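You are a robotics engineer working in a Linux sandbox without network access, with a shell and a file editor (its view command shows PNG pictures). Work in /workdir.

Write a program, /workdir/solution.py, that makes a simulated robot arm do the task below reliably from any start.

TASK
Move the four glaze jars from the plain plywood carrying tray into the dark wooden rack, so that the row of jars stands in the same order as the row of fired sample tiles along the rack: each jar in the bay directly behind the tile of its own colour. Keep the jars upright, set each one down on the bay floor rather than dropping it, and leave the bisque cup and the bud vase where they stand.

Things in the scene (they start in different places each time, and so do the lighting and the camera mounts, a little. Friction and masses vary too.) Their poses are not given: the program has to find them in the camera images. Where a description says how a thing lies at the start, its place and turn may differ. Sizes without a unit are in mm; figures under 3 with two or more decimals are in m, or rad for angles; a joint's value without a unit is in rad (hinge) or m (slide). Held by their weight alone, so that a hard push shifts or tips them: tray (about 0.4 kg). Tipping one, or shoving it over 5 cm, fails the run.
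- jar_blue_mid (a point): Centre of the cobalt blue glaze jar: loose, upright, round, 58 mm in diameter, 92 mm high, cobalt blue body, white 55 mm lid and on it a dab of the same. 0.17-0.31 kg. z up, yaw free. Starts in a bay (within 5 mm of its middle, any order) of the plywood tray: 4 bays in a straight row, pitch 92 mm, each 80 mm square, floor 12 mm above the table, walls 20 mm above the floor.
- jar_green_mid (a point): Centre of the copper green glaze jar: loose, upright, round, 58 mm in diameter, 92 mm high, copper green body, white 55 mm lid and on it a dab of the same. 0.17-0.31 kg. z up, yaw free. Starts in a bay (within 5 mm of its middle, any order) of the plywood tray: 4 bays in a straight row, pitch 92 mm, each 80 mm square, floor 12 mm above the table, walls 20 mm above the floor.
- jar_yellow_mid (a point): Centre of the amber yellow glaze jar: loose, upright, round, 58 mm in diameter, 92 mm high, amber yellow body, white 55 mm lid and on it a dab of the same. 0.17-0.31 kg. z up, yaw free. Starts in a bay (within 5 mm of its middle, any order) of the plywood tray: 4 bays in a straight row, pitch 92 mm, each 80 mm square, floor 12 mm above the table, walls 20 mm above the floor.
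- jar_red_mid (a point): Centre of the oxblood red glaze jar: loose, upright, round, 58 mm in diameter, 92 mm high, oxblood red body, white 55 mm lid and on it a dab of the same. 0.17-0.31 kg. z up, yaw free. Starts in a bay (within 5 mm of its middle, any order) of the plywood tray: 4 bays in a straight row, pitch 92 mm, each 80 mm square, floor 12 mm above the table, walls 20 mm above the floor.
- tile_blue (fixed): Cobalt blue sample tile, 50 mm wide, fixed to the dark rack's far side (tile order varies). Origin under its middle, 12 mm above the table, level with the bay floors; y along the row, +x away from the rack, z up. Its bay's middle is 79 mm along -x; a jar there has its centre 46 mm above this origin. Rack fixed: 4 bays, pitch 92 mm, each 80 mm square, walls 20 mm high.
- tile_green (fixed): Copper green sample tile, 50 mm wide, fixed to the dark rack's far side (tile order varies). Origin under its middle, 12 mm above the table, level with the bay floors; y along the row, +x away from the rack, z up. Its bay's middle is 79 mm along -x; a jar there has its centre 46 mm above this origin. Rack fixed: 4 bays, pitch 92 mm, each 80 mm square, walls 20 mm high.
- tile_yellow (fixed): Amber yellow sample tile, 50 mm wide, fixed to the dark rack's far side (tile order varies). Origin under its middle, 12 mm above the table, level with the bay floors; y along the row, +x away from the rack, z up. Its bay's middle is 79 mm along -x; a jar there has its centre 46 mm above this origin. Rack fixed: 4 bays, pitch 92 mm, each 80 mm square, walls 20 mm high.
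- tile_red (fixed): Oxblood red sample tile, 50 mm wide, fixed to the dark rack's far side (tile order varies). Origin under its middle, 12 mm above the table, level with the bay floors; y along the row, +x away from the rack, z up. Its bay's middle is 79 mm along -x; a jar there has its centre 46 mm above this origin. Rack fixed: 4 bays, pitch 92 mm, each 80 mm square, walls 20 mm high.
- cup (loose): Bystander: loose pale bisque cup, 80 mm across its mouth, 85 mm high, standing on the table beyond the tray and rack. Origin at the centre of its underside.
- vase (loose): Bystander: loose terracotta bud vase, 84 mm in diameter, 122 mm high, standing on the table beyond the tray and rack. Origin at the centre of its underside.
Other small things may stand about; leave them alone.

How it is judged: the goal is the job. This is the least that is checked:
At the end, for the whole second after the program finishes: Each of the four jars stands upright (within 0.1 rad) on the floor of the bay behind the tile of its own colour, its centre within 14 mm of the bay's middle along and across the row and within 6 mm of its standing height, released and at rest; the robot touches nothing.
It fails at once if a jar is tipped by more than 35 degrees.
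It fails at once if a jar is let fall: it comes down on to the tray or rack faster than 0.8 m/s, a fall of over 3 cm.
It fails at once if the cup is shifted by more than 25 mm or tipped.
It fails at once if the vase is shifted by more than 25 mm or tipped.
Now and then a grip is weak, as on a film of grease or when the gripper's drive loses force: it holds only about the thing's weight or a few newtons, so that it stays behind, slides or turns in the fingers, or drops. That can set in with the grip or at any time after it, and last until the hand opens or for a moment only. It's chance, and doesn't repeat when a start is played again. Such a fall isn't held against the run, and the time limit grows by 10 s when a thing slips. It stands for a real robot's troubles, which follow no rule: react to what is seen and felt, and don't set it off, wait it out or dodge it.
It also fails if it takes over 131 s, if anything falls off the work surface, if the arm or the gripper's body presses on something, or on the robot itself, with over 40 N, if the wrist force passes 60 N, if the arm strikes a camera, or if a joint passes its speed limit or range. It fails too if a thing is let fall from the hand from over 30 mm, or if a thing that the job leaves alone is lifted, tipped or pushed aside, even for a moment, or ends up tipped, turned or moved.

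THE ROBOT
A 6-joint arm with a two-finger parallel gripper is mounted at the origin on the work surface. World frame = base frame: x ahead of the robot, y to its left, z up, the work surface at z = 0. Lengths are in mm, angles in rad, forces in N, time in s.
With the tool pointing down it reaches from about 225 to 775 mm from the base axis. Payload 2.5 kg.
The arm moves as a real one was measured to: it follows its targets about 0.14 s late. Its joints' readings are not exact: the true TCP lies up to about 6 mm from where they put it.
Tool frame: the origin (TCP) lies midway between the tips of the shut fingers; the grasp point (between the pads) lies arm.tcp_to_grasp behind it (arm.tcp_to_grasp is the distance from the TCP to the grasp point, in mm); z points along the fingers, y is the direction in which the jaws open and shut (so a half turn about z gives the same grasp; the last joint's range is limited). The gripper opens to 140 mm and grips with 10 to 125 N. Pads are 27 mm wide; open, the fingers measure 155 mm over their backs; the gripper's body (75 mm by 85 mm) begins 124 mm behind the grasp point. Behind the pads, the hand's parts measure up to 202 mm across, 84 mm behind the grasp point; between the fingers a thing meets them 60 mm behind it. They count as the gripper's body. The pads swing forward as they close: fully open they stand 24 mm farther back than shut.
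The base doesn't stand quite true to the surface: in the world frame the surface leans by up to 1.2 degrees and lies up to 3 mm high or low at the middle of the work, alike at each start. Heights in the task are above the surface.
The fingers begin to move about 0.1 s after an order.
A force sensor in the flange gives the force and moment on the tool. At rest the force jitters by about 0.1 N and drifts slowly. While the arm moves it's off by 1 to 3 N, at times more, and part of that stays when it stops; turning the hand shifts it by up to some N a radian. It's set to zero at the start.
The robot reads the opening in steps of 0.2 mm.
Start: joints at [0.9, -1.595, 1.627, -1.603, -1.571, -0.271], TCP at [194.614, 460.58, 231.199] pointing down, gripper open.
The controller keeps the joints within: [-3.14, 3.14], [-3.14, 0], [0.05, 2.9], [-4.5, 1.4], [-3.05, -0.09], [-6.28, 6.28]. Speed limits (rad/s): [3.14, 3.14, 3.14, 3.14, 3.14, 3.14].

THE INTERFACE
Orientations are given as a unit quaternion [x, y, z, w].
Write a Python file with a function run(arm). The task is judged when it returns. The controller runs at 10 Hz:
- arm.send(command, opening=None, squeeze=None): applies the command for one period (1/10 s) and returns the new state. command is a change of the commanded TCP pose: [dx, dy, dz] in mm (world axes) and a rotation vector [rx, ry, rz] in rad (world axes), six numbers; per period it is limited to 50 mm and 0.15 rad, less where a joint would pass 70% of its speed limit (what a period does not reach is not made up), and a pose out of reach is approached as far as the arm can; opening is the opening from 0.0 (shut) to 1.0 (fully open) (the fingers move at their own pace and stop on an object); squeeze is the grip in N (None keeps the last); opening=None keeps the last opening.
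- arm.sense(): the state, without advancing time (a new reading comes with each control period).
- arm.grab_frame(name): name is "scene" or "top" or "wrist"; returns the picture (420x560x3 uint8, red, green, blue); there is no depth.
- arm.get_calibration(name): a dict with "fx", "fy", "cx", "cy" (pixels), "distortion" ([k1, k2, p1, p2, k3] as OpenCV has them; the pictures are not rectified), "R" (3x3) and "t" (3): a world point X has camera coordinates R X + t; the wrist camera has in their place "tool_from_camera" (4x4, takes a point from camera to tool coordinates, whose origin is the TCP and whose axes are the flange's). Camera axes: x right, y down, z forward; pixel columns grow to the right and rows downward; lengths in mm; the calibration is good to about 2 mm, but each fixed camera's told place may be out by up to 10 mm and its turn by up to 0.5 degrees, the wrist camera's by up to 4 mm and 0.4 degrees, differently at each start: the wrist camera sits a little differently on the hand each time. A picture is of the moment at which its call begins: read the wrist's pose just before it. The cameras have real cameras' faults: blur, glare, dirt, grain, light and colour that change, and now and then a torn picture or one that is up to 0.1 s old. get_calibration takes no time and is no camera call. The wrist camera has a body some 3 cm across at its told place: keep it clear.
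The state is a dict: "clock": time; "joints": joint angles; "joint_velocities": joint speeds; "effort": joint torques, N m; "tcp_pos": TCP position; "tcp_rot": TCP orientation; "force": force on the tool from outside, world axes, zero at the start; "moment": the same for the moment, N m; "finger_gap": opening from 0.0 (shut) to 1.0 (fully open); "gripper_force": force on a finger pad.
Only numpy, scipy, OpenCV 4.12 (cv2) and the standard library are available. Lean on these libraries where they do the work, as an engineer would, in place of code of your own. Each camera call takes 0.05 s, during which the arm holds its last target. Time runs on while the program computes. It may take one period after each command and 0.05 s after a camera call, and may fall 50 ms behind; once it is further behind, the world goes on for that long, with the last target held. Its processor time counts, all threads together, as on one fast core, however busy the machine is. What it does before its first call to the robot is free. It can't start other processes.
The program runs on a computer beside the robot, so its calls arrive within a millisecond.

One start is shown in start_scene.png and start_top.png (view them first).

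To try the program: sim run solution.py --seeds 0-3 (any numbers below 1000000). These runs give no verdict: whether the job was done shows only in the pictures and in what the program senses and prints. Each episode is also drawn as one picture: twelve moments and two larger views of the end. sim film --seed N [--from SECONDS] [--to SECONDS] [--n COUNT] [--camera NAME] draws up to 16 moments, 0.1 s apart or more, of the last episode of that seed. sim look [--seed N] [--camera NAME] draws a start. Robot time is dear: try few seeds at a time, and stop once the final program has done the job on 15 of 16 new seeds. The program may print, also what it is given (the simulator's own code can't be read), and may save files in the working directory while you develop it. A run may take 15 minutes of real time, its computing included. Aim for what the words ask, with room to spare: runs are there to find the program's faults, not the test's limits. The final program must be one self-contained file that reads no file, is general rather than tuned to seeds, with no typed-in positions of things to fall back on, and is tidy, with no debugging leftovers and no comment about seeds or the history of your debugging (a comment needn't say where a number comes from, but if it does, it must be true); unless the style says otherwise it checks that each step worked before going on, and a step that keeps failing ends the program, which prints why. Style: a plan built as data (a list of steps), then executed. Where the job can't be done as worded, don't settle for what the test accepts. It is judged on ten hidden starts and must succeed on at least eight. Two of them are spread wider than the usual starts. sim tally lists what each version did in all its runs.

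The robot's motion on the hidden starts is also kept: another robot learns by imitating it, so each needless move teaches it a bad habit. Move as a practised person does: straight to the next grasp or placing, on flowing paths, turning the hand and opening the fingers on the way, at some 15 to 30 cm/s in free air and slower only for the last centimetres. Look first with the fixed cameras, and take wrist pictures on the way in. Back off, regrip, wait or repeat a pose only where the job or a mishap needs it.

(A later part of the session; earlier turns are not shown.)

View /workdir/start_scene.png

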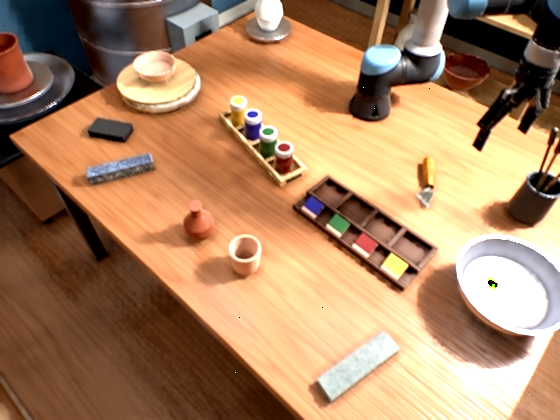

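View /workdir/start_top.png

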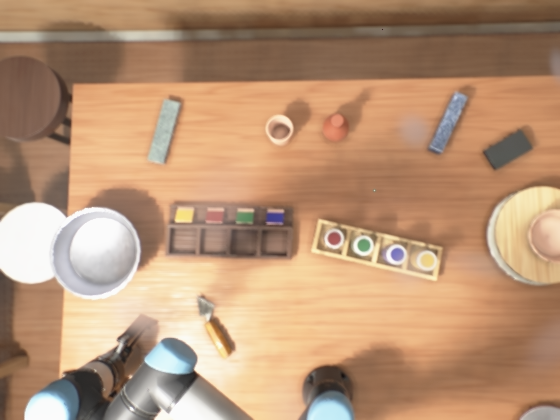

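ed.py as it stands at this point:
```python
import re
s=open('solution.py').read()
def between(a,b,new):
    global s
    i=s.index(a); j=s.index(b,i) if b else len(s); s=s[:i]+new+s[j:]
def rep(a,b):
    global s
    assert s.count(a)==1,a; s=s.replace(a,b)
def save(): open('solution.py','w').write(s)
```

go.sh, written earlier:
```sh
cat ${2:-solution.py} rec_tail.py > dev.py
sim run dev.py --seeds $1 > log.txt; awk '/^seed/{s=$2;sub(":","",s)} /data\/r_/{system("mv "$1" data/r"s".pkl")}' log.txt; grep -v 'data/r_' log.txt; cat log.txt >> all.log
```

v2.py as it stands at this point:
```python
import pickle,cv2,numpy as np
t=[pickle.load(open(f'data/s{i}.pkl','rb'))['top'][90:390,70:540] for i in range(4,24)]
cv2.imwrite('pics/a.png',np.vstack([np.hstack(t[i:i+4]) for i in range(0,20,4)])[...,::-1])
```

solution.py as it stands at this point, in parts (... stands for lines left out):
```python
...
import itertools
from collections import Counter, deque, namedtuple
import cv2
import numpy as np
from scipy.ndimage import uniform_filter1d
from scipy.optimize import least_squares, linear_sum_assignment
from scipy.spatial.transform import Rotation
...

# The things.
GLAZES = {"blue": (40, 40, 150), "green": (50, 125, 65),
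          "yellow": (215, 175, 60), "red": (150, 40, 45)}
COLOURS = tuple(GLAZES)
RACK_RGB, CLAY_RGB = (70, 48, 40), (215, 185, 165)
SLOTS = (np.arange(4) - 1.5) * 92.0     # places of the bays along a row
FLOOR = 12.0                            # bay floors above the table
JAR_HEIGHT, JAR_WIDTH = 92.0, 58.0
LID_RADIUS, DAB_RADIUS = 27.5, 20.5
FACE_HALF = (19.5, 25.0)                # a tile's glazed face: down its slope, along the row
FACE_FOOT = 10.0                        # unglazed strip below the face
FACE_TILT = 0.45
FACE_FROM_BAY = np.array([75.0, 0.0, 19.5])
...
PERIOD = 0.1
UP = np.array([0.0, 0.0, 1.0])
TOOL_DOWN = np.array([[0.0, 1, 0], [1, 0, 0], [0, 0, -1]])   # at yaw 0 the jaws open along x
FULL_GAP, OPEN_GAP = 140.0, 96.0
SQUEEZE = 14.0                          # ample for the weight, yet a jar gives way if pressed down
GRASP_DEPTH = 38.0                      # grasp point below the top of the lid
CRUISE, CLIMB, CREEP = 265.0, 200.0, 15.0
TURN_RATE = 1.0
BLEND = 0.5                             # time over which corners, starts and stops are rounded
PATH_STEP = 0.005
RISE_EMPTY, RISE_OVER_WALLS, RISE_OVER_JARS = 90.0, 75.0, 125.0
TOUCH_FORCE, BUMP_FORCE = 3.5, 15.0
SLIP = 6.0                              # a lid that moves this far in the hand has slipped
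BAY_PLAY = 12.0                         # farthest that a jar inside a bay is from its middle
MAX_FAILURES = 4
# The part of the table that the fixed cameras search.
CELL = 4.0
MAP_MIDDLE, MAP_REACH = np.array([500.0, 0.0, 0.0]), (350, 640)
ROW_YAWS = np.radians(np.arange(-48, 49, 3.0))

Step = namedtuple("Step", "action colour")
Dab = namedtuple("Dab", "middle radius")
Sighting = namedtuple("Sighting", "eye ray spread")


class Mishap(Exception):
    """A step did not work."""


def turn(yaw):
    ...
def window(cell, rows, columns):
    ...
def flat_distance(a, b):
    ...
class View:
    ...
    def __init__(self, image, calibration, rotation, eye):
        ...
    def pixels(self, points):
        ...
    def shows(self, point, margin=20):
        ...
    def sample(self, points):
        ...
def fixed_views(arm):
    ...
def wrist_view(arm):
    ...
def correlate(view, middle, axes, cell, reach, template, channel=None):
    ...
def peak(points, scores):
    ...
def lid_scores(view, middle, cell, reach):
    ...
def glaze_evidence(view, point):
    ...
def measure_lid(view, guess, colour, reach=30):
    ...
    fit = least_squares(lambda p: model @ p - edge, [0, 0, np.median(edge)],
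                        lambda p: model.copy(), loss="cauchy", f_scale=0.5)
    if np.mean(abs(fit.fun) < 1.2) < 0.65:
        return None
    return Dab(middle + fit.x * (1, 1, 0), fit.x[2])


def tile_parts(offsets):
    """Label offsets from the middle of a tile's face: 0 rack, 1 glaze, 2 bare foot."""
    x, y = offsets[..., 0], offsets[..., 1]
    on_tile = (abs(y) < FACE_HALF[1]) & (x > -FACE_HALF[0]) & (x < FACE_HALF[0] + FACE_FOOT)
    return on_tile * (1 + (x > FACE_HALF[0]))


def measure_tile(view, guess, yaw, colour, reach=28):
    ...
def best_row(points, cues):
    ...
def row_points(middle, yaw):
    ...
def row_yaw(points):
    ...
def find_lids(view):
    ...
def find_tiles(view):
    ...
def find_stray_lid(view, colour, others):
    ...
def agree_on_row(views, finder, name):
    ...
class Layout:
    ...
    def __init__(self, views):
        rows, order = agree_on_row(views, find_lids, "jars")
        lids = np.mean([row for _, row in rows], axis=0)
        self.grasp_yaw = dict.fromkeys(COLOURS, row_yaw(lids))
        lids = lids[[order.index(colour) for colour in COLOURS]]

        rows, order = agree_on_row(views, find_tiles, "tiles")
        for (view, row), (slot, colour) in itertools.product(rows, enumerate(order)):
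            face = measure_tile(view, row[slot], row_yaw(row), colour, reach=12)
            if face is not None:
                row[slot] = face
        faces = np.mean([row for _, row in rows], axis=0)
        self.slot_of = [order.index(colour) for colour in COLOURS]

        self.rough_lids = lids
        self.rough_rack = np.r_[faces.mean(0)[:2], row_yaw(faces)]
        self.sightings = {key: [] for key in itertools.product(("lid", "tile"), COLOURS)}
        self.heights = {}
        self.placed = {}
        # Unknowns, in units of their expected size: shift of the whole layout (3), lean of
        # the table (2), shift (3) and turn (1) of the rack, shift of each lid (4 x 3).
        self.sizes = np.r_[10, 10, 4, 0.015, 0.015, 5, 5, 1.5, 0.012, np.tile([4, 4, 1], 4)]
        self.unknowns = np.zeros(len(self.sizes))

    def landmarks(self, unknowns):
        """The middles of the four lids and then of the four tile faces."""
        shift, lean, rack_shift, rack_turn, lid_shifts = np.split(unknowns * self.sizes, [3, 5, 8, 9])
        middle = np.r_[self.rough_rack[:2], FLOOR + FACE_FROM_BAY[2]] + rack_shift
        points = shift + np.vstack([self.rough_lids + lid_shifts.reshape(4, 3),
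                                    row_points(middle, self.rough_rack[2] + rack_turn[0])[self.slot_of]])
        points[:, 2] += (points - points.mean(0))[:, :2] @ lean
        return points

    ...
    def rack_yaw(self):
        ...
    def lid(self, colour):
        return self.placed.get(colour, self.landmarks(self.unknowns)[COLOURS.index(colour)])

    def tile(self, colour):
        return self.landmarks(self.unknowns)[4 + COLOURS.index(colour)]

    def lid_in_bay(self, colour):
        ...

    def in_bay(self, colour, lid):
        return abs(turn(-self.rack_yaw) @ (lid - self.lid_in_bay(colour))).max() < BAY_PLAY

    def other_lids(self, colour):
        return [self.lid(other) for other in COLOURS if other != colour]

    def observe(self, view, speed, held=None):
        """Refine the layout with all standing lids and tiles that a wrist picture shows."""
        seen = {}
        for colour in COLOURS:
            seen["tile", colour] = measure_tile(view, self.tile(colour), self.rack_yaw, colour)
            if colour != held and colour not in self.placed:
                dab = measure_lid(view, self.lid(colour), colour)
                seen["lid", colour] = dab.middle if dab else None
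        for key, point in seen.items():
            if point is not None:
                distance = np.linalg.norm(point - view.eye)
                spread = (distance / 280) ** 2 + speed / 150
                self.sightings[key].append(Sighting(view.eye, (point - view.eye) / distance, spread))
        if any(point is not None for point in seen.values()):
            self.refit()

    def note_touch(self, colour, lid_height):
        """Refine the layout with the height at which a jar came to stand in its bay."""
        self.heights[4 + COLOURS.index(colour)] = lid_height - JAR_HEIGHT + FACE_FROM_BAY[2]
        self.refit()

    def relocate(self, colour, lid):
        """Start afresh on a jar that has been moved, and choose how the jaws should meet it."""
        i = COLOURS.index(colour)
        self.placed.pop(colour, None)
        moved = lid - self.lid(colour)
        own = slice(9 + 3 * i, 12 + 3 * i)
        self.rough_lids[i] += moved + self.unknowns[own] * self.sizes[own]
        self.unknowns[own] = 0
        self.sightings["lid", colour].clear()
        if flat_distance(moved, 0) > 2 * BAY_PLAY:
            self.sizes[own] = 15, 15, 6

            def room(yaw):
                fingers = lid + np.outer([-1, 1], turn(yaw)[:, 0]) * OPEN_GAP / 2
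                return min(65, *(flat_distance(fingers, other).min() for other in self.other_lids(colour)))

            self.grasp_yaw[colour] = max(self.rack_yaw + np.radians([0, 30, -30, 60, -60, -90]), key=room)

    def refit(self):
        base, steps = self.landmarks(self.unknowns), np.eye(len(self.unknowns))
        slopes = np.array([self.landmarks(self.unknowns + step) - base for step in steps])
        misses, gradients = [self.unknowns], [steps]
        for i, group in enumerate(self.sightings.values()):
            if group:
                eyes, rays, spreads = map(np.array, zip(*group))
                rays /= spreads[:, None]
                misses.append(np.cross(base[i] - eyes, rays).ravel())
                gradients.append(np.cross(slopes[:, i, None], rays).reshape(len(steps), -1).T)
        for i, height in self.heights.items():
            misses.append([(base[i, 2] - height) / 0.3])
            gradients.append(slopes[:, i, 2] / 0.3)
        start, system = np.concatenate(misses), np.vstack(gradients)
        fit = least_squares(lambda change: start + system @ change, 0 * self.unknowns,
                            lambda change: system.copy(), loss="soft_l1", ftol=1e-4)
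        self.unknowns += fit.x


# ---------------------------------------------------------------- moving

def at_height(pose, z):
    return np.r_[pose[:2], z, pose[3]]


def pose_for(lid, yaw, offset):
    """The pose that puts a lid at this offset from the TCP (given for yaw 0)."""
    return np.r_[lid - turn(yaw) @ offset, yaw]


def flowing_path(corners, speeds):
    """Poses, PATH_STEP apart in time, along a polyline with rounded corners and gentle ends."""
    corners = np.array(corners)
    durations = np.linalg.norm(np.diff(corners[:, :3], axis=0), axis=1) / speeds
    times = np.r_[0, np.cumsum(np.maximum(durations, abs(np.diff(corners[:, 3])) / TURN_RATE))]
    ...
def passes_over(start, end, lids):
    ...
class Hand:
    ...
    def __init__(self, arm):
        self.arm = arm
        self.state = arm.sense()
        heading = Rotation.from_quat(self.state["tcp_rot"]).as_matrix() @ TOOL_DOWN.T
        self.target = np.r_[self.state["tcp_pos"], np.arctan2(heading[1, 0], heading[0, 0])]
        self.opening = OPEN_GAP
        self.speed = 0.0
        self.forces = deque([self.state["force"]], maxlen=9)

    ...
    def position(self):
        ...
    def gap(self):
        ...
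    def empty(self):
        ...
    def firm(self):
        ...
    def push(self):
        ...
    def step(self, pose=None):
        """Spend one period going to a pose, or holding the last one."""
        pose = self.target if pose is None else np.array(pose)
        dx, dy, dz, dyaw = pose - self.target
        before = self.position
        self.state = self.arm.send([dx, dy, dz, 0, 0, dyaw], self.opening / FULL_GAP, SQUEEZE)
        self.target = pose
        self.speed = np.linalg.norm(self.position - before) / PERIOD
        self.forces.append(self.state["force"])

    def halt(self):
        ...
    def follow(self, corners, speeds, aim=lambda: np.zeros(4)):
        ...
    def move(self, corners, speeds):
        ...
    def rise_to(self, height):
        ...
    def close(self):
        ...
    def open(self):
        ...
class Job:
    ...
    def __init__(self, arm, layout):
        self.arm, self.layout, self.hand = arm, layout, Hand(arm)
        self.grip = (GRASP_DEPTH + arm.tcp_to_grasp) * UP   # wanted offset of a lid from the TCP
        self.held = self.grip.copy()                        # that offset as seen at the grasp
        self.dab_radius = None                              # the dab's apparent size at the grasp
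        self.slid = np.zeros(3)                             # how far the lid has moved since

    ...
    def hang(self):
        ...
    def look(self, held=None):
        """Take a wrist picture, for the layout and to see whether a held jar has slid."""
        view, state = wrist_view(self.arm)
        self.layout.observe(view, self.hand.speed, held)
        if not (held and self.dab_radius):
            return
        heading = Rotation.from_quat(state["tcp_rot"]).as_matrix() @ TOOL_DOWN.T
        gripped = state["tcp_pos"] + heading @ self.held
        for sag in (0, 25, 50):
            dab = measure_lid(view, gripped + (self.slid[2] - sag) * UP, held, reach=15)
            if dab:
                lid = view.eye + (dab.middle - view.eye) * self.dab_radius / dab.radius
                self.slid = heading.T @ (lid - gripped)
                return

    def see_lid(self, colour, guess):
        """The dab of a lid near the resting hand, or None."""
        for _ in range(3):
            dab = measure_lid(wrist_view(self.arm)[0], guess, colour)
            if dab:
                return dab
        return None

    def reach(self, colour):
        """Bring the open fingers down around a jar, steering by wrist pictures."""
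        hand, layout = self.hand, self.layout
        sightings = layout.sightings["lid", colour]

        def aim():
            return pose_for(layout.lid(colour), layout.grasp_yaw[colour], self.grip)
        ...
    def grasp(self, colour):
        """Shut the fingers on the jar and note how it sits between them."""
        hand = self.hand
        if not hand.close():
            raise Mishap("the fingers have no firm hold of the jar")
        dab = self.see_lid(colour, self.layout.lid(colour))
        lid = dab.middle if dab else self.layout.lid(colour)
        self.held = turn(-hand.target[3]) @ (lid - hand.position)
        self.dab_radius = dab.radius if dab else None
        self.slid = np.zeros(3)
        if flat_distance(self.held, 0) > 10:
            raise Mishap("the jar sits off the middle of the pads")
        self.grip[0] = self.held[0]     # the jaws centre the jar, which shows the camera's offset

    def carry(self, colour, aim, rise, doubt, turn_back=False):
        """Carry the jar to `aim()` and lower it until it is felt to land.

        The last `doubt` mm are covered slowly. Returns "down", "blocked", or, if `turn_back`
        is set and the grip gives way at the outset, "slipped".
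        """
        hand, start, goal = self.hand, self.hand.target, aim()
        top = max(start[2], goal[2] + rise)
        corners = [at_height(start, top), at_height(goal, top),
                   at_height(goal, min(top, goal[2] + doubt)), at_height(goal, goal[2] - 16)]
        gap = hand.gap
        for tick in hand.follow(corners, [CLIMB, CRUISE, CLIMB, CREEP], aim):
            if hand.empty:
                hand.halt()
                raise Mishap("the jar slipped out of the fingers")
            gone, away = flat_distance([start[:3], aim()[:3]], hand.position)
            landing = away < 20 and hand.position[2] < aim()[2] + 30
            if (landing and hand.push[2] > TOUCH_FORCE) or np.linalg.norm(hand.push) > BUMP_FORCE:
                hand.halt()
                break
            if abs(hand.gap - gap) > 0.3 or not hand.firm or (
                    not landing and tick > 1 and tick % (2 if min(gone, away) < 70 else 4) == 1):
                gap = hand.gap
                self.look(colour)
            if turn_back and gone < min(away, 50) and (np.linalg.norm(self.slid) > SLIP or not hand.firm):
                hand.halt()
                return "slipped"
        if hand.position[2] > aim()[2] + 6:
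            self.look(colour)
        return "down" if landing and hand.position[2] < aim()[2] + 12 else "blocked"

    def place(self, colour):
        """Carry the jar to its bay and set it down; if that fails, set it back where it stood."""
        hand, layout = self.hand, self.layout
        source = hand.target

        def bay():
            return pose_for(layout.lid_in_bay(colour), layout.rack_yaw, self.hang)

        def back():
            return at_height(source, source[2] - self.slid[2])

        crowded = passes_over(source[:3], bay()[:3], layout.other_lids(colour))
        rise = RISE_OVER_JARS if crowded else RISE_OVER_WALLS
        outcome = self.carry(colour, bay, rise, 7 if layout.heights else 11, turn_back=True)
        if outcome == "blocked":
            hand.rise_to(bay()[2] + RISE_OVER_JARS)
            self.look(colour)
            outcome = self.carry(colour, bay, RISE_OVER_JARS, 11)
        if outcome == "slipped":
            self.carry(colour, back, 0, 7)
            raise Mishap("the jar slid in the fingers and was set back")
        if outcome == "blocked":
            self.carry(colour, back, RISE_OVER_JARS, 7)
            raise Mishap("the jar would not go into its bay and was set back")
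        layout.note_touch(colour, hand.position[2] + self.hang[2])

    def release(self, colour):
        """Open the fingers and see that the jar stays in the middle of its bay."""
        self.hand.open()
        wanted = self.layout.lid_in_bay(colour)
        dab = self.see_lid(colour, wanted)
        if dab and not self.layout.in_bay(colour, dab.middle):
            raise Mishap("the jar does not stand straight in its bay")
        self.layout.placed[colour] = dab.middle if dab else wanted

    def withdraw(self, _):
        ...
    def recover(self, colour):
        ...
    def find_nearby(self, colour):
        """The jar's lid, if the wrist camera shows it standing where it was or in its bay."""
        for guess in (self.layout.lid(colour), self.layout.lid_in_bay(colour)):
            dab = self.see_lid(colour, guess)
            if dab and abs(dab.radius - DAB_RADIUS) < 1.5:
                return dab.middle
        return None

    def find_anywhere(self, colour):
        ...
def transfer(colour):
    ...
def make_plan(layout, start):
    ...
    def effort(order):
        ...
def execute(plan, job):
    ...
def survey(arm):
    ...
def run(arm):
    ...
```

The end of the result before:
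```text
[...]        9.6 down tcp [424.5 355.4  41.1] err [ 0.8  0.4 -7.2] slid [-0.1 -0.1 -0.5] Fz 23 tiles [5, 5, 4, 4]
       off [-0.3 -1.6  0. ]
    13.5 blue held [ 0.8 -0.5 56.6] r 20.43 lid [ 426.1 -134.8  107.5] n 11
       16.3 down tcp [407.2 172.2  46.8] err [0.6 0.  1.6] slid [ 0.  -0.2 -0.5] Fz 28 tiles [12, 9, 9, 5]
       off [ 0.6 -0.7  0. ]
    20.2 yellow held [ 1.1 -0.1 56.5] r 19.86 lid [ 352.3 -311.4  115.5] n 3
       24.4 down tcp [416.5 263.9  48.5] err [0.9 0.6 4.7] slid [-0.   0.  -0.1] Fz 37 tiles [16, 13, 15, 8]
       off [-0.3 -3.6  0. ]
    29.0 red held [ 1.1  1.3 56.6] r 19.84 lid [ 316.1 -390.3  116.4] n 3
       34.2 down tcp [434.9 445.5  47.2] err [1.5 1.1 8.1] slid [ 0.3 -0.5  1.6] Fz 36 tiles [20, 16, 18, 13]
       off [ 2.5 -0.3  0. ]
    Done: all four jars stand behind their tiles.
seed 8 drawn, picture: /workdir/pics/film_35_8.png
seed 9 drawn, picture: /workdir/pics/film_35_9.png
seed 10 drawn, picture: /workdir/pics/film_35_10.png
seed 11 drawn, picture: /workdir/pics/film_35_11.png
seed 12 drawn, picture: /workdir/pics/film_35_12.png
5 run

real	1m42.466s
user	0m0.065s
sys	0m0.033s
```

```bash
cd /workdir; cat > t5.py <<'E'
from solution import *
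import pickle,time,sys
np.set_printoptions(precision=3,suppress=True,linewidth=200)
class A:
    def __init__(s,e): s.e=e
    def sense(s): return s.e[1]
    def grab_frame(s,n): return s.e[2]
    def get_calibration(s,n): return s.e[3]
for seed in sys.argv[1:]:
    L=pickle.load(open(f'data/r{seed}.pkl','rb'))
    S=[e[1] for e in L if e[0]=='send']; T=np.array([s['clock'] for s in S]);P=np.array([s['tcp_pos'] for s in S])
    print(seed,'gaps',[(round(t,1),round(d,2)) for t,d in zip(T.tolist(),np.diff(T).tolist()) if d>.16])
    lay=Layout([View(e[2],e[3],e[3]['R'],-e[3]['R'].T@e[3]['t']) for e in L[:2]])
    obs=[];ts=[];cp=[]
    for e in L:
        if e[0]!='wrist': continue
        v,st=wrist_view(A(e))
        if st['finger_gap']<.45 and st['tcp_pos'][2]<65:
            for c in COLOURS:
                if flat_distance(lay.lid(c),st['tcp_pos'])<15: lay.placed[c]=lay.lid(c)
        n=[len(g) for g in lay.sightings.values()]
        t=st['clock'];vel=np.array([np.interp(t,T,p)-np.interp(t-.1,T,p) for p in P.T])/.1
        t0=time.process_time();lay.observe(v,np.linalg.norm(vel));cp.append(time.process_time()-t0)
        new=[(len(ts),i,g[-1].eye,g[-1].ray,vel) for i,g in enumerate(lay.sightings.values()) if len(g)>n[i]]
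        if new: obs+=new;ts.append(t)
    k,i,E,R,V=map(np.array,zip(*obs))
    def f(p): return np.r_[np.cross(lay.landmarks(p[:21])[i]-E+V*p[21:][k,None],R).ravel()/.7,p[:21],p[21:]/.005]
    r=least_squares(f,np.r_[lay.unknowns,np.zeros(len(ts))],loss='soft_l1',x_scale='jac')
    r=least_squares(f,r.x,loss='cauchy',x_scale='jac')
    print(' cpu',np.mean(cp),max(cp)); print(' ages ms',(r.x[21:]*1000).round().astype(int)); print(' z',lay.landmarks(r.x[:21])[:,2],'plain',lay.landmarks(lay.unknowns)[:,2], 'lean',r.x[3:5]*.015)
E
python3 t5.py 0 1 2 8 9 10 11 12
```

```bash
cd /workdir; cat > w.py <<'E'
import pickle,sys,cv2,numpy as np
t=[]
for a in sys.argv[1:]:
    s,ts=a.split(':');L=[e for e in pickle.load(open(f'data/r{s}.pkl','rb')) if e[0]=='wrist']
    for x in ts.split(','):
        e=min(L,key=lambda e:abs(e[1]['clock']-float(x)));im=e[2][:340,80:480].copy();cv2.putText(im,'%s %.2f'%(s,e[1]['clock']),(5,20),0,.6,(0,255,255),2);t.append(im)
while len(t)%4:t.append(t[0]*0)
cv2.imwrite('pics/a.png',np.vstack([np.hstack(t[i:i+4]) for i in range(0,len(t),4)])[...,::-1])
E
python3 w.py 12:19,19.3,19.5,20.2 2:8.9,9.2,9.5,9.8 0:2.2,3,6.8 9:4.4
```

View /workdir/pics/a.png

```text
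0 gaps [(0.6, 0.22), (4.7, 0.2), (5.2, 0.2), (5.7, 0.2), (6.2, 0.2), (6.5, 0.2), (7.0, 0.2), (10.0, 0.2), (10.3, 0.22), (10.6, 0.2), (12.1, 0.2), (12.4, 0.21), (12.8, 0.21), (13.3, 0.22), (13.8, 0.22), (14.3, 0.21), (14.6, 0.21)]
 cpu 0.0397104072121212 0.08220628699999999
 ages ms [  0  -2  -6  -1  -5  -1  -2   3   2   1   3   2  -1   0   4   1   7   3   1  -2   0   2   3   0   4   2  73   2   3  -1   0   1  11   5  -1  -3   0   0  -8   0   8  -5  -1   0   2   9   6   2  -1
  -1 -25   0  -6  -2  31   0   0]
 z [ 98.511 101.147 100.977 102.27   31.563  29.775  30.669  32.457] plain [ 99.602 101.749 100.951 102.758  32.492  30.679  31.585  33.398] lean [-0.007 -0.01 ]
1 gaps [(19.4, 0.2), (30.8, 0.2)]
 cpu 0.03012931116901405 0.07325356299999974
 ages ms [ 3  8  5  7  2  0  0  1  2  0  5  4  2  3 -1  2  3  0 -1  0  6  5  7  0  0  0  9  6  5  0  0  1  7  0  0  0  5  5  6  0  1  0  4  7 43  0  0  6  5  4  4  1  0  1  0]
 z [103.301 102.628 105.008 104.289  26.262  28.497  27.007  27.752] plain [105.47  104.478 107.715 106.531  25.945  29.054  26.981  28.018] lean [-0.002 -0.008]
2 gaps [(0.4, 0.2), (5.2, 0.2), (8.8, 0.21), (9.1, 0.22), (9.4, 0.21), (9.7, 0.21), (14.1, 0.21), (14.7, 0.2), (15.0, 0.22), (21.2, 0.22), (21.8, 0.21), (22.3, 0.22), (22.6, 0.21), (22.9, 0.2), (31.3, 0.21)]
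 cpu 0.03729466003030316 0.08995544799999955
 ages ms [  0 -27 -22   0   1   2   3  -1   4   1   1   0   0   0  10   9   8   0   1  -1   2  25  -2   0   0   5   3   2   0   0   0   0   2  -1   0   1   3   1  -1   0   1   3   2   1   0   0   2   0  -1
   0]
 z [100.806 101.01   99.348 100.878  30.933  28.034  29.484  32.383] plain [ 99.784 100.545  98.721 100.057  30.727  29.135  29.931  31.523] lean [-0.024 -0.013]
8 gaps [(11.5, 0.2)]
 cpu 0.043857115205882306 0.10150151899999926
 ages ms [ 0 -1  0  1  1  4  0  2  2  0  2  9  5  2  1  0  0  2  0  6 -2  3  5 -1  0  0  2  0  6  4  1  0  0  0  1  1  5 -7 -1  4 -1  0  0  0  3  2  0  0  6 -1  4  5  1 -3  0]
 z [101.285 102.302 103.565 103.391  29.981  31.526  30.496  31.011] plain [101.307 102.043 102.869 103.472  31.543  33.698  32.261  32.98 ] lean [-0.007 -0.005]
9 gaps []
 cpu 0.03785700593846166 0.08381749000000127
 ages ms [12 14 11  6  2  0  0  0  8  1  3  3  1  2  0  5  9  0 45  4  0  0  0  1  2  6  5  5  4  0  3  0  7 -1  0  1  3  2 12  8  8  7  3  0  1  0  0  8 -1  1 -1  6  6  2  1  5  5  6  1  0]
 z [103.823 106.829 105.318 105.786  28.089  28.793  27.737  28.441] plain [104.494 107.718 105.778 106.789  27.018  28.644  26.205  27.831] lean [-0.017 -0.005]
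10 gaps [(24.7, 0.2)]
 cpu 0.034363351044117564 0.07456831400000041
 ages ms [  0 -26 -10   0   0   2   2   2   2   3  76   0   0   1   2   6   3   2  27   0   1   3   6   3   3   2   0   2   2   1  -1   0   0   0   1   4   4   0   1   1   0   0   0   3   0  -1  -1   0   0
   1   1   0]
 z [98.969 98.7   98.314 96.949 29.506 30.477 28.535 31.447] plain [99.344 98.391 99.867 97.377 29.009 29.815 28.203 30.622] lean [-0.002 -0.011]
11 gaps [(0.5, 0.22), (8.5, 0.2), (11.2, 0.2), (12.2, 0.21)]
 cpu 0.03850125443750024 0.08085924099999886
 ages ms [ 0  0  1  1  1  2  5 -1  0  1  2  0  1  8  5  1  0  2  2  0  4 -1  0  4  2 -1  0  0  3  1 -2 -5  3  8 -1 -1  0  0  0 75  2  0 -1  1  1  2 -1  0]
 z [98.25  96.891 98.816 97.047 26.863 28.946 28.251 27.557] plain [ 99.164 100.44   99.796  98.09   28.834  31.725  30.761  29.798] lean [-0.004 -0.007]
12 gaps [(6.5, 0.2), (7.0, 0.21), (7.7, 0.2), (8.0, 0.21), (15.7, 0.21), (23.2, 0.22), (23.5, 0.2), (23.8, 0.21), (32.0, 0.2), (32.5, 0.22), (33.0, 0.21), (33.3, 0.21)]
 cpu 0.03073069657352967 0.07837148200000144
 ages ms [78  1  1  2  1  0  0  0  1  1  3  3  3 44 81  2  0  6  5 -1 -1 -1  3  5  2  1  1  0  9 -2  0  0  3  5  4 -1  1  0  9 -1 31  0  2  3 70  1  1  1  1  0  0]
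 z [107.633 108.395 109.54  110.468  31.118  28.78   29.949  27.611] plain [107.594 108.708 109.909 110.981  30.943  28.524  29.734  27.315] lean [ 0.001 -0.013]
```

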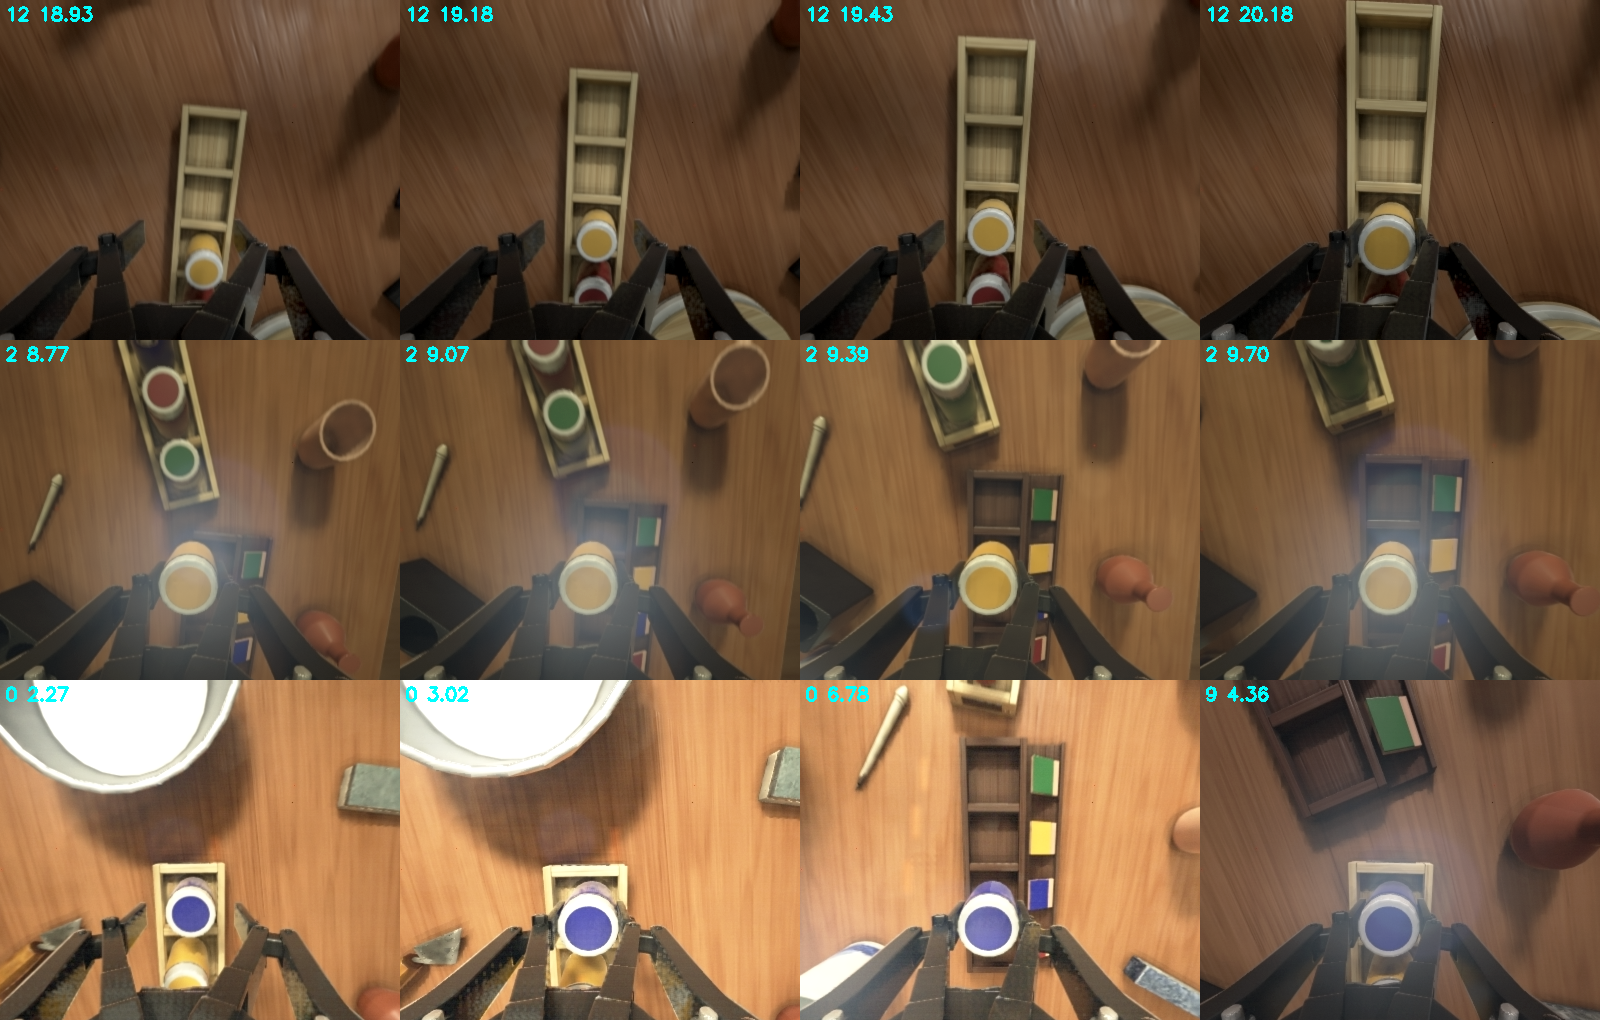

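```bash
cd /workdir; cat > e2.py <<'E'
from ed import *
rep('"eye ray spread"','"picture eye gauge point"')
between('    def observe','    def note_touch','''    def observe(self, view, velocity, held=None):
        """Refine the layout with the tiles and waiting jars that a wrist picture shows."""
        seen = []
        for colour in COLOURS:
            face = measure_tile(view, self.tile(colour), self.rack_yaw, colour)
            if face is not None:
                seen.append((("tile", colour), face, 0.0))
            if colour != held and colour not in self.placed:
                dab = measure_lid(view, self.lid(colour), colour)
                if dab:
                    seen.append((("lid", colour), ranged(view, dab), 0.5))
        for key, point, trust_in_range in seen:
            distance = np.linalg.norm(point - view.eye)
            along = np.outer(point - view.eye, point - view.eye) / distance ** 2
            weight = (np.eye(3) - along + along * trust_in_range * 180 / distance) * (260 / distance) ** 2
            self.sightings[key].append(Sighting(point, weight, len(self.velocities)))
        if seen:
            self.velocities.append(velocity)
            self.refit()

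''')
rep('"picture eye gauge point"','"point weight picture"')
rep('''        self.heights = {}
''','''        self.velocities = []    # of the hand, for each picture that gave sightings
        self.heights = {}       # of tile faces, as implied by where jars touched down
''')
rep('        self.placed = {}\n','        self.placed = {}        # lids of the jars that stand in their bays\n')
rep('def tile_parts','''def ranged(view, dab, radius=DAB_RADIUS):
    """Where along its line of sight a dab of this radius must be."""
    return view.eye + (dab.middle - view.eye) * radius / dab.radius


def tile_parts''')
between('    def refit','# ------','''    def refit(self):
        """Reweighted least squares, in which a picture may turn out old and a sighting false."""
        count, pictures = len(self.unknowns), len(self.velocities)
        base = self.landmarks(np.zeros(count))
        slopes = np.zeros((*base.shape, count + pictures))
        slopes[..., :count] = np.stack([self.landmarks(unit) - base for unit in np.eye(count)], -1)
        rows, misses = [], []
        for i, group in enumerate(self.sightings.values()):
            for point, weight, picture in group:
                slope = slopes[i].copy()
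                slope[:, count + picture] = self.velocities[picture]
                rows.append(weight @ slope)
                misses.append(weight @ (point - base[i]))
        for i, height in self.heights.items():
            rows.append(np.diag(2 * UP) @ slopes[i])
            misses.append(2 * UP * (height - base[i, 2]))
        rows, misses = np.array(rows), np.array(misses)

        trust, ages = np.ones((len(rows), 1)), np.full(pictures, 0.02)
        for tolerance in (12, 8, 5, 3, 2, 2, 2, 2):
            system = (rows * trust[..., None]).reshape(-1, count + pictures)
            prior = np.diag(np.r_[np.ones(count), 1 / (0.004 ** 2 + ages ** 2)])
            fit = np.linalg.solve(system.T @ system + prior, system.T @ (misses * trust).ravel())
            errors = np.linalg.norm(rows @ fit - misses, axis=1, keepdims=True)
            trust, ages = 1 / np.hypot(1, errors / tolerance), np.clip(fit[count:], 0, PERIOD)
        self.unknowns = fit[:count]
        self.points = self.landmarks(self.unknowns)


''')
rep('''        self.unknowns = np.zeros(len(self.sizes))
''','''        self.unknowns = np.zeros(len(self.sizes))
        self.points = self.landmarks(self.unknowns)
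''')
rep('self.landmarks(self.unknowns)[COLOURS','self.points[COLOURS')
rep('self.landmarks(self.unknowns)[4','self.points[4')
rep('''        self.unknowns[own] = 0
''','''        self.unknowns[own] = 0
        self.points = self.landmarks(self.unknowns)
''')
rep('(points - points.mean(0))[:, :2] @ lean','(points - MAP_MIDDLE)[:, :2] @ (TABLE_LEAN + lean)')
rep('4, 0.015, 0.015, 5, 5, 1.5,','4, 0.008, 0.004, 5, 5, 1,')
rep('FLOOR = 12.0 ','TABLE_LEAN = np.array([-0.007, -0.011])  # measured slope of the table under the base, along x and y\nFLOOR = 12.0 ')
rep('''        self.speed = 0.0''','''        self.velocity = np.zeros(3)''')
rep('''        before = self.position
''','''        before = self.state
''')
rep('self.speed = np.linalg.norm(self.position - before) / PERIOD','self.velocity = (self.position - before["tcp_pos"]) / (self.state["clock"] - before["clock"])')
rep('self.hand.speed','self.hand.velocity')
rep('''                lid = view.eye + (dab.middle - view.eye) * self.dab_radius / dab.radius
                self.slid = heading.T @ (lid - gripped)''','''                self.slid = heading.T @ (ranged(view, dab, self.dab_radius) - gripped)''')
between('    def see_lid','    def reach','''    def see_lid(self, colour, guess):
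        """A wrist picture from the resting hand, and the lid's dab in it (None if not seen)."""
        for _ in range(3):
            view, _ = wrist_view(self.arm)
            dab = measure_lid(view, guess, colour)
            if dab:
                break
        return view, dab

''')
between('        dab = self.see_lid(colour, self.layout.lid','        self.slid = np.zeros(3)\n        if flat','''        view, dab = self.see_lid(colour, self.layout.lid(colour))
        self.layout.observe(view, hand.velocity)
        lid, self.dab_radius = self.layout.lid(colour), None
        if dab:
            self.dab_radius = dab.radius * (view.eye - lid)[2] / (view.eye - dab.middle)[2]
            lid = ranged(view, dab, self.dab_radius)
        self.held = turn(-hand.target[3]) @ (lid - hand.position)
''')
rep('dab = self.see_lid(colour, wanted)','_, dab = self.see_lid(colour, wanted)')
rep('  dab = self.see_lid(colour, guess)','  _, dab = self.see_lid(colour, guess)')
rep('at_height(goal, goal[2] - 16)]','at_height(goal, goal[2] - 1.5 * doubt)]')
rep('The last `doubt` mm are covered slowly.','The hand creeps from `doubt` mm above the aim.')
rep('''        if hand.position[2] > aim()[2] + 6:''','''        if abs(hand.position[2] - aim()[2]) > 4:''')
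rep('7 if layout.heights else 11','7 if layout.heights else 9')
rep('RISE_OVER_JARS, 11)','RISE_OVER_JARS, 9)')
rep('back, 0, 7)','back, 0, 4)')
save()
E
python3 e2.py
cat > t6.py <<'E'
from solution import *
import pickle,time,sys
np.set_printoptions(precision=1,suppress=True,linewidth=200)
class A:
    def __init__(s,e): s.e=e
    def sense(s): return s.e[1]
    def grab_frame(s,n): return s.e[2]
    def get_calibration(s,n): return s.e[3]
for seed in sys.argv[1:]:
    L=pickle.load(open(f'data/r{seed}.pkl','rb'));print(seed);o=[]
    for e in L:
        if e[0]!='wrist': continue
        v,st=wrist_view(A(e))
        if st['finger_gap']<.45:
            d=[measure_lid(v,st['tcp_pos']+50*UP,c) for c in COLOURS];d=[x for x in d if x]
            o.append('%.1f:%s/%.1f'%(st['clock'],'%.1f'%(ranged(v,d[0])-st['tcp_pos'])[2] if d else '-',st['finger_gap']*140))
        elif o: print(' ',*o);o=[]
E
python3 t6.py 9 2; sh go.sh 12-19
```

```text
9
  4.4:58.1/57.3 4.8:58.0/57.3 5.1:58.1/57.3 5.3:54.6/56.6 5.6:54.8/56.6 6.0:54.8/56.6 6.3:54.6/56.6 6.5:54.8/56.6 6.8:54.8/56.6
  11.9:57.7/57.6 12.4:57.5/57.6 12.6:57.5/57.6 12.9:57.6/57.6 13.1:57.8/57.6 13.6:57.9/57.6 13.8:51.8/57.1 14.1:51.6/57.1 14.5:51.3/57.1 14.8:51.5/57.1 15.0:51.6/57.1
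  19.9:58.7/57.6 20.3:58.5/57.6 20.6:58.5/57.6 20.8:58.4/57.6 21.1:58.3/57.6 21.5:58.5/57.6 22.0:58.2/57.6 22.4:58.1/57.6 22.7:57.7/57.6 22.9:58.1/57.6
  26.9:57.2/56.6 27.3:57.3/56.6 27.6:57.0/56.6 27.8:56.9/56.6 28.1:56.7/56.6 28.5:57.0/56.6 29.0:56.8/56.6 29.4:56.3/56.6 29.7:56.0/56.6 29.9:56.5/56.6 30.2:56.1/56.6
2
  2.9:54.8/56.9 3.3:44.0/57.1
  6.2:51.5/56.9 6.7:51.8/56.9 6.9:51.3/56.9 7.2:51.4/56.9 7.4:51.3/56.9 7.9:52.3/56.9 8.3:52.3/56.9 8.8:52.4/56.9 9.1:52.4/56.9 9.4:52.0/56.9 9.7:52.5/56.9 10.4:53.1/56.9
  13.4:54.3/57.1 13.9:53.8/56.9 14.1:54.0/56.9 14.4:54.1/56.9 14.7:54.2/56.9 15.0:54.4/56.9
  19.1:56.1/57.6 19.6:56.1/57.3 19.8:55.9/57.3 20.1:56.0/57.3 20.3:55.9/57.3 20.8:56.0/57.3 21.2:55.9/57.3 21.8:55.9/57.3 22.3:55.6/57.3 22.6:56.1/57.3 22.9:56.0/57.3
  28.3:53.9/57.6 28.7:53.8/57.3 29.0:53.6/57.3 29.2:50.7/57.1 29.5:51.1/57.1 29.9:51.3/57.1 30.4:50.1/57.1 30.8:50.4/57.1 31.1:50.2/57.1 31.3:50.6/57.1 31.6:50.7/57.1
seed 12: ran (36.34 s, 0.19 s of it while the program computed)
  peaks (forces smoothed over 0.04 s; joint_speed as a share of its limit): {'wrist_N': 36.23, 'joint_speed': 0.28}
  printed:
    4.3 green held [ 0.7  0.9 59.9] r 20.6 lid [ 385.1 -225.9  107.9] n 4
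       8.9 down tcp [424.9 353.6  40.6] err [ 0.5  0.2 -1.6] slid [-0.  -0.1 -0.5] Fz 20 tiles [4, 5, 4, 4]
       off [ 0.4 -0.7  0. ]
    12.8 blue held [ 0.7 -1.4 57. ] r 20.58 lid [ 426.2 -134.7  106.2] n 12
       15.7 down tcp [407.7 172.3  45.1] err [ 0.9  0.1 -1. ] slid [ 0.  -0.2 -0.6] Fz 33 tiles [11, 9, 9, 5]
       off [ 0.7 -0.5  0. ]
    19.6 yellow held [ 0.6  0.  57.5] r 20.59 lid [ 351.3 -313.7  109.4] n 4
       23.9 down tcp [416.4 262.6  44.1] err [0.5 0.1 0.9] slid [0.  0.2 0.3] Fz 21 tiles [15, 13, 15, 8]
       off [ 0.5 -0.6  0. ]
    28.5 red held [ 0.7  0.4 57.7] r 20.59 lid [ 315.3 -391.3  110.3] n 5
       33.8 down tcp [434.  445.3  41.7] err [ 0.3  0.2 -0.2] slid [-0.  -0.  -0.3] Fz 14 tiles [19, 16, 18, 13]
       off [ 0.6 -0.8  0. ]
    Done: all four jars stand behind their tiles.
seed 13: ran (31.97 s, 0.17 s of it while the program computed)
  peaks (forces smoothed over 0.04 s; joint_speed as a share of its limit): {'wrist_N': 24.29, 'joint_speed': 0.25}
  printed:
    4.6 yellow held [ 3.2 -0.1 58.5] r 20.81 lid [ 530.1 -236.3  104.9] n 5
       8.8 down tcp [561.9 276.7  41.5] err [ 0.4  0.2 -1. ] slid [-0.1 -0.2 -0.6] Fz 14 tiles [5, 10, 6, 4]
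       off [0.4 0.9 0. ]
    12.1 blue held [ 3.3 -2.4 57.4] r 20.56 lid [575.5 -61.3 103.6] n 14
       14.8 down tcp [551.1 187.6  43. ] err [ 0.9  0.1 -1. ] slid [-0.  -0.2 -0.7] Fz 22 tiles [15, 18, 13, 5]
       off [ 0.7 -0.3  0. ]
    18.2 green held [ 3.3 -1.5 57.4] r 20.65 lid [ 549.3 -146.8  104.5] n 13
       20.8 down tcp [539.4  95.2  43.9] err [ 0.7 -0.  -1.1] slid [-0.  -0.4 -0.8] Fz 20 tiles [22, 28, 17, 5]
       off [ 0.5 -0.5  0. ]
    24.5 red held [ 3.3  0.5 58.6] r 20.73 lid [ 518.3 -326.3  106.6] n 5
       29.4 down tcp [573.7 367.6  39. ] err [ 0.7  0.3 -1.6] slid [-0.1 -0.2 -0.8] Fz 17 tiles [27, 34, 20, 9]
       off [ 0.6 -0.2  0. ]
    Done: all four jars stand behind their tiles.
seed 14: ran (31.17 s, 0.22 s of it while the program computed)
  peaks (forces smoothed over 0.04 s; joint_speed as a share of its limit): {'wrist_N': 17.14, 'joint_speed': 0.37}
  printed:
    4.0 blue held [ 2.2  0.1 57.8] r 20.63 lid [467.  -96.1 102.8] n 4
       7.3 down tcp [583.9 270.6  39.9] err [ 0.3  0.1 -1.5] slid [-0.  -0.3 -0.8] Fz 11 tiles [5, 12, 11, 7]
       off [-0.3 -0.6  0. ]
    11.2 yellow held [ 2.1  0.  58.1] r 20.6 lid [ 477.1 -191.   105. ] n 3
       13.7 down tcp [597.9  -4.9  43.6] err [ 0.5 -0.1  0.6] slid [ 0.  -0.1 -0.3] Fz 16 tiles [6, 18, 22, 10]
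       off [ 0.7 -0.6  0. ]
    16.9 green held [ 2.2  0.  57.5] r 20.59 lid [ 484.8 -277.   106. ] n 5
       20.5 down tcp [593.2  87.5  42.9] err [ 0.5 -0.  -0.3] slid [-0.1 -0.2 -0.8] Fz 16 tiles [9, 25, 28, 15]
       off [ 0.4 -0.7  0. ]
    24.4 red held [ 2.2  0.  57.6] r 20.59 lid [ 496.4 -372.6  107.2] n 5
       28.6 down tcp [589.  179.5  41.8] err [ 0.5  0.1 -0. ] slid [-0.  -0.3 -0.8] Fz 16 tiles [12, 29, 34, 20]
       off [ 0.5 -0.7  0. ]
    Done: all four jars stand behind their tiles.
seed 15: ran (30.38 s, 0.23 s of it while the program computed)
  peaks (forces smoothed over 0.04 s; joint_speed as a share of its limit): {'wrist_N': 23.45, 'joint_speed': 0.3}
  printed:
    3.0 yellow held [-2.5  0.7 58.9] r 20.54 lid [494.5 308.1 101.2] n 7
       7.5 down tcp [ 438.7 -305.1   50. ] err [ 0.4 -0.4  2. ] slid [-0.1 -0.3 -0.6] Fz 22 tiles [5, 6, 4, 0]
       off [ 0.6 -0.6  0. ]
    10.9 green held [-2.6 -0.2 57.8] r 20.64 lid [422.7  41.  104.1] n 8
       13.2 down tcp [ 446.9 -119.9   48. ] err [ 0.4 -0.2 -0.4] slid [-0.  -0.2 -0.5] Fz 23 tiles [7, 10, 7, 2]
       off [ 0.4 -0.3  0. ]
    16.5 blue held [-2.6 -2.1 57.6] r 20.65 lid [471.1 212.3 101.5] n 13
       20.3 down tcp [ 442.5 -209.8   49.1] err [ 0.3 -0.2 -0.5] slid [-0.  -0.2 -0.4] Fz 18 tiles [12, 19, 8, 2]
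       off [0.3 0.1 0. ]
    23.6 red held [-2.7 -1.4 57. ] r 20.72 lid [441.3 130.1 102.1] n 25
       27.8 down tcp [ 434.3 -394.6   51.8] err [ 0.2 -0.2 -0.5] slid [-0.  -0.  -0.3] Fz 16 tiles [22, 26, 14, 6]
       off [0.4 0.1 0. ]
    Done: all four jars stand behind their tiles.
seed 16: ran (34.71 s, 0.26 s of it while the program computed)
  peaks (forces smoothed over 0.04 s; joint_speed as a share of its limit): {'wrist_N': 34.75, 'joint_speed': 0.3}
  printed:
    4.4 red held [ 0.6  0.7 59. ] r 20.6 lid [ 448.1 -199.   106.6] n 5
       8.6 down tcp [475.1 300.9  41.3] err [ 0.5  0.1 -1.6] slid [-0.  -0.2 -0.6] Fz 20 tiles [4, 5, 7, 6]
       off [ 0.3 -0.7  0. ]
    13.0 green held [ 0.6  0.3 57.9] r 20.61 lid [ 439.7 -296.6  107.9] n 5
       17.2 down tcp [483.2 209.9  43. ] err [ 0.9  0.1 -0.9] slid [-0.  -0.3 -0.7] Fz 27 tiles [8, 11, 12, 10]
       off [ 0.8 -0.5  0. ]
    20.5 yellow held [ 0.5 -0.8 56.9] r 20.58 lid [ 452.  -114.   105.9] n 21
       23.1 down tcp [490.6 119.   45.4] err [ 0.9 -0.   0.5] slid [ 0.  -0.  -0.3] Fz 31 tiles [9, 17, 21, 14]
       off [ 0.9 -0.7  0. ]
    27.1 blue held [ 0.6  0.3 57.5] r 20.58 lid [ 438.5 -387.2  109. ] n 5
       32.1 down tcp [468.1 393.2  41.7] err [ 0.2  0.1 -0.1] slid [ 0.  -0.2 -0.4] Fz 14 tiles [14, 21, 26, 18]
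       off [ 0.5 -0.9  0. ]
    Done: all four jars stand behind their tiles.
seed 17: ran (34.08 s, 0.23 s of it while the program computed)
  peaks (forces smoothed over 0.04 s; joint_speed as a share of its limit): {'wrist_N': 29.66, 'joint_speed': 0.32}
  printed:
    3.0 blue held [ 0.6  0.5 58.6] r 20.57 lid [498.2 296.7  99.3] n 5
       6.9 down tcp [ 348.8 -121.5   46.1] err [ 0.7 -0.6  1.4] slid [-0.1 -0.1 -0.3] Fz 26 tiles [2, 0, 0, 0]
       off [ 0.6 -0.5  0. ]
    10.0 yellow held [ 0.8 -0.1 57.7] r 20.69 lid [526.  112.5 102.7] n 9
       13.8 down tcp [ 351.2 -304.1   50.8] err [ 0.7 -1.1  2. ] slid [-0.  -0.  -0.1] Fz 27 tiles [8, 3, 3, 0]
       off [ 0.6 -1.   0. ]
    17.9 green held [ 0.8 -1.3 57.2] r 20.61 lid [518.3 213.8 101.7] n 20
       21.8 down tcp [ 349.  -210.2   53.2] err [ 0.6 -0.7  0.2] slid [-0.3 -0.2 -3.5] Fz 23 tiles [14, 6, 4, 1]
       off [ 0.3 -0.3  0. ]
    24.9 red held [ 0.7  0.1 57.3] r 20.66 lid [535.   26.3 103. ] n 22
       25.4 slipped tcp [534.8  25.9  65.7] err [183.5 420.8   3.1] slid [ -0.1  -0.4 -10.6] Fz 5 tiles [18, 7, 4, 1]
       26.3 down tcp [534.3  26.   50.5] err [ 0.  -0.   0.4] slid [-0.1 -0.2 -4.6] Fz 1 tiles [18, 7, 4, 1]
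    place red: the jar slid in the fingers and was set back
       26.5 recovered [535.3  26.3 103.7] 4
    27.5 red held [ 0.7  0.1 57. ] r 20.54 lid [535.3  26.4 104. ] n 2
       31.5 down tcp [ 352.6 -396.2   53.4] err [ 0.6 -1.1  0.5] slid [-0.  -0.1 -0.4] Fz 26 tiles [21, 12, 9, 4]
       off [ 0.4 -1.1  0. ]
    Done: all four jars stand behind their tiles.
seed 18: ran (34.19 s, 0.19 s of it while the program computed)
  peaks (forces smoothed over 0.04 s; joint_speed as a share of its limit): {'wrist_N': 34.72, 'joint_speed': 0.25}
  printed:
    4.7 red held [ 1.8  1.4 60.4] r 20.73 lid [ 625.5 -239.9  105.5] n 4
       9.6 down tcp [466.8 410.3  38.1] err [ 0.5  0.3 -1.5] slid [-0.  -0.1 -0.3] Fz 20 tiles [5, 6, 4, 5]
       off [ 0.4 -0.3  0. ]
    13.6 green held [ 1.8 -1.4 57.4] r 20.6 lid [612.7 -56.4 104. ] n 12
       16.5 down tcp [469.8 229.1  43.5] err [ 0.7  0.1 -0.1] slid [ 0.  -0.  -0.2] Fz 31 tiles [15, 15, 10, 9]
       off [ 0.8 -0.2  0. ]
    20.1 blue held [ 1.8 -1.8 57. ] r 20.63 lid [ 623.5 -141.2  104.4] n 12
       23.1 down tcp [470.6 137.2  44.5] err [ 0.6 -0.  -2. ] slid [-0.1 -0.6 -1.4] Fz 28 tiles [23, 20, 15, 10]
       off [ 0.6 -0.4  0. ]
    27.0 yellow held [ 1.8  0.3 57.5] r 20.64 lid [ 626.3 -328.2  108. ] n 6
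       31.6 down tcp [469.  319.5  43. ] err [0.8 0.3 0.6] slid [-0.  -0.  -0.3] Fz 26 tiles [28, 24, 21, 15]
       off [ 0.8 -0.4  0. ]
    Done: all four jars stand behind their tiles.
seed 19: ran (32.6 s, 0.55 s of it while the program computed)
  peaks (forces smoothed over 0.04 s; joint_speed as a share of its limit): {'wrist_N': 32.29, 'joint_speed': 0.29}
  printed:
    4.2 green held [-0.8  0.4 59.1] r 20.57 lid [ 478.2 -105.8  104.9] n 3
       8.4 down tcp [492.9 407.9  39.8] err [0.2 0.1 0.3] slid [ 0.  -0.2 -0.6] Fz 11 tiles [5, 5, 6, 9]
       off [ 0.5 -0.8  0. ]
    12.1 red held [-0.8 -0.5 57. ] r 20.57 lid [511.2 -17.3 103.6] n 13
       14.4 down tcp [495.7 132.9  44.4] err [ 0.9 -0.  -0.5] slid [-0.  -0.2 -0.6] Fz 29 tiles [12, 7, 10, 18]
       off [ 0.8 -0.7  0. ]
    17.8 blue held [-0.8 -0.2 57.4] r 20.59 lid [ 448.5 -193.9  105.9] n 5
       21.6 down tcp [494.7 224.9  42.9] err [ 0.4  0.  -0.4] slid [-0.  -0.3 -0.7] Fz 19 tiles [20, 8, 16, 24]
       off [ 0.6 -0.7  0. ]
    25.6 yellow held [-0.7 -0.2 57.7] r 20.63 lid [ 417.6 -279.1  108.1] n 4
       30.1 down tcp [494.5 317.2  42.2] err [0.8 0.2 0.5] slid [-0.1 -0.1 -0.5] Fz 21 tiles [24, 12, 22, 31]
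       off [ 0.8 -0.8  0. ]
    Done: all four jars stand behind their tiles.
seed 12 drawn, picture: /workdir/pics/film_43_12.png
seed 13 drawn, picture: /workdir/pics/film_43_13.png
seed 14 drawn, picture: /workdir/pics/film_43_14.png
seed 15 drawn, picture: /workdir/pics/film_43_15.png
seed 16 drawn, picture: /workdir/pics/film_43_16.png
seed 17 drawn, picture: /workdir/pics/film_43_17.png
seed 18 drawn, picture: /workdir/pics/film_43_18.png
seed 19 drawn, picture: /workdir/pics/film_43_19.png
8 run
```

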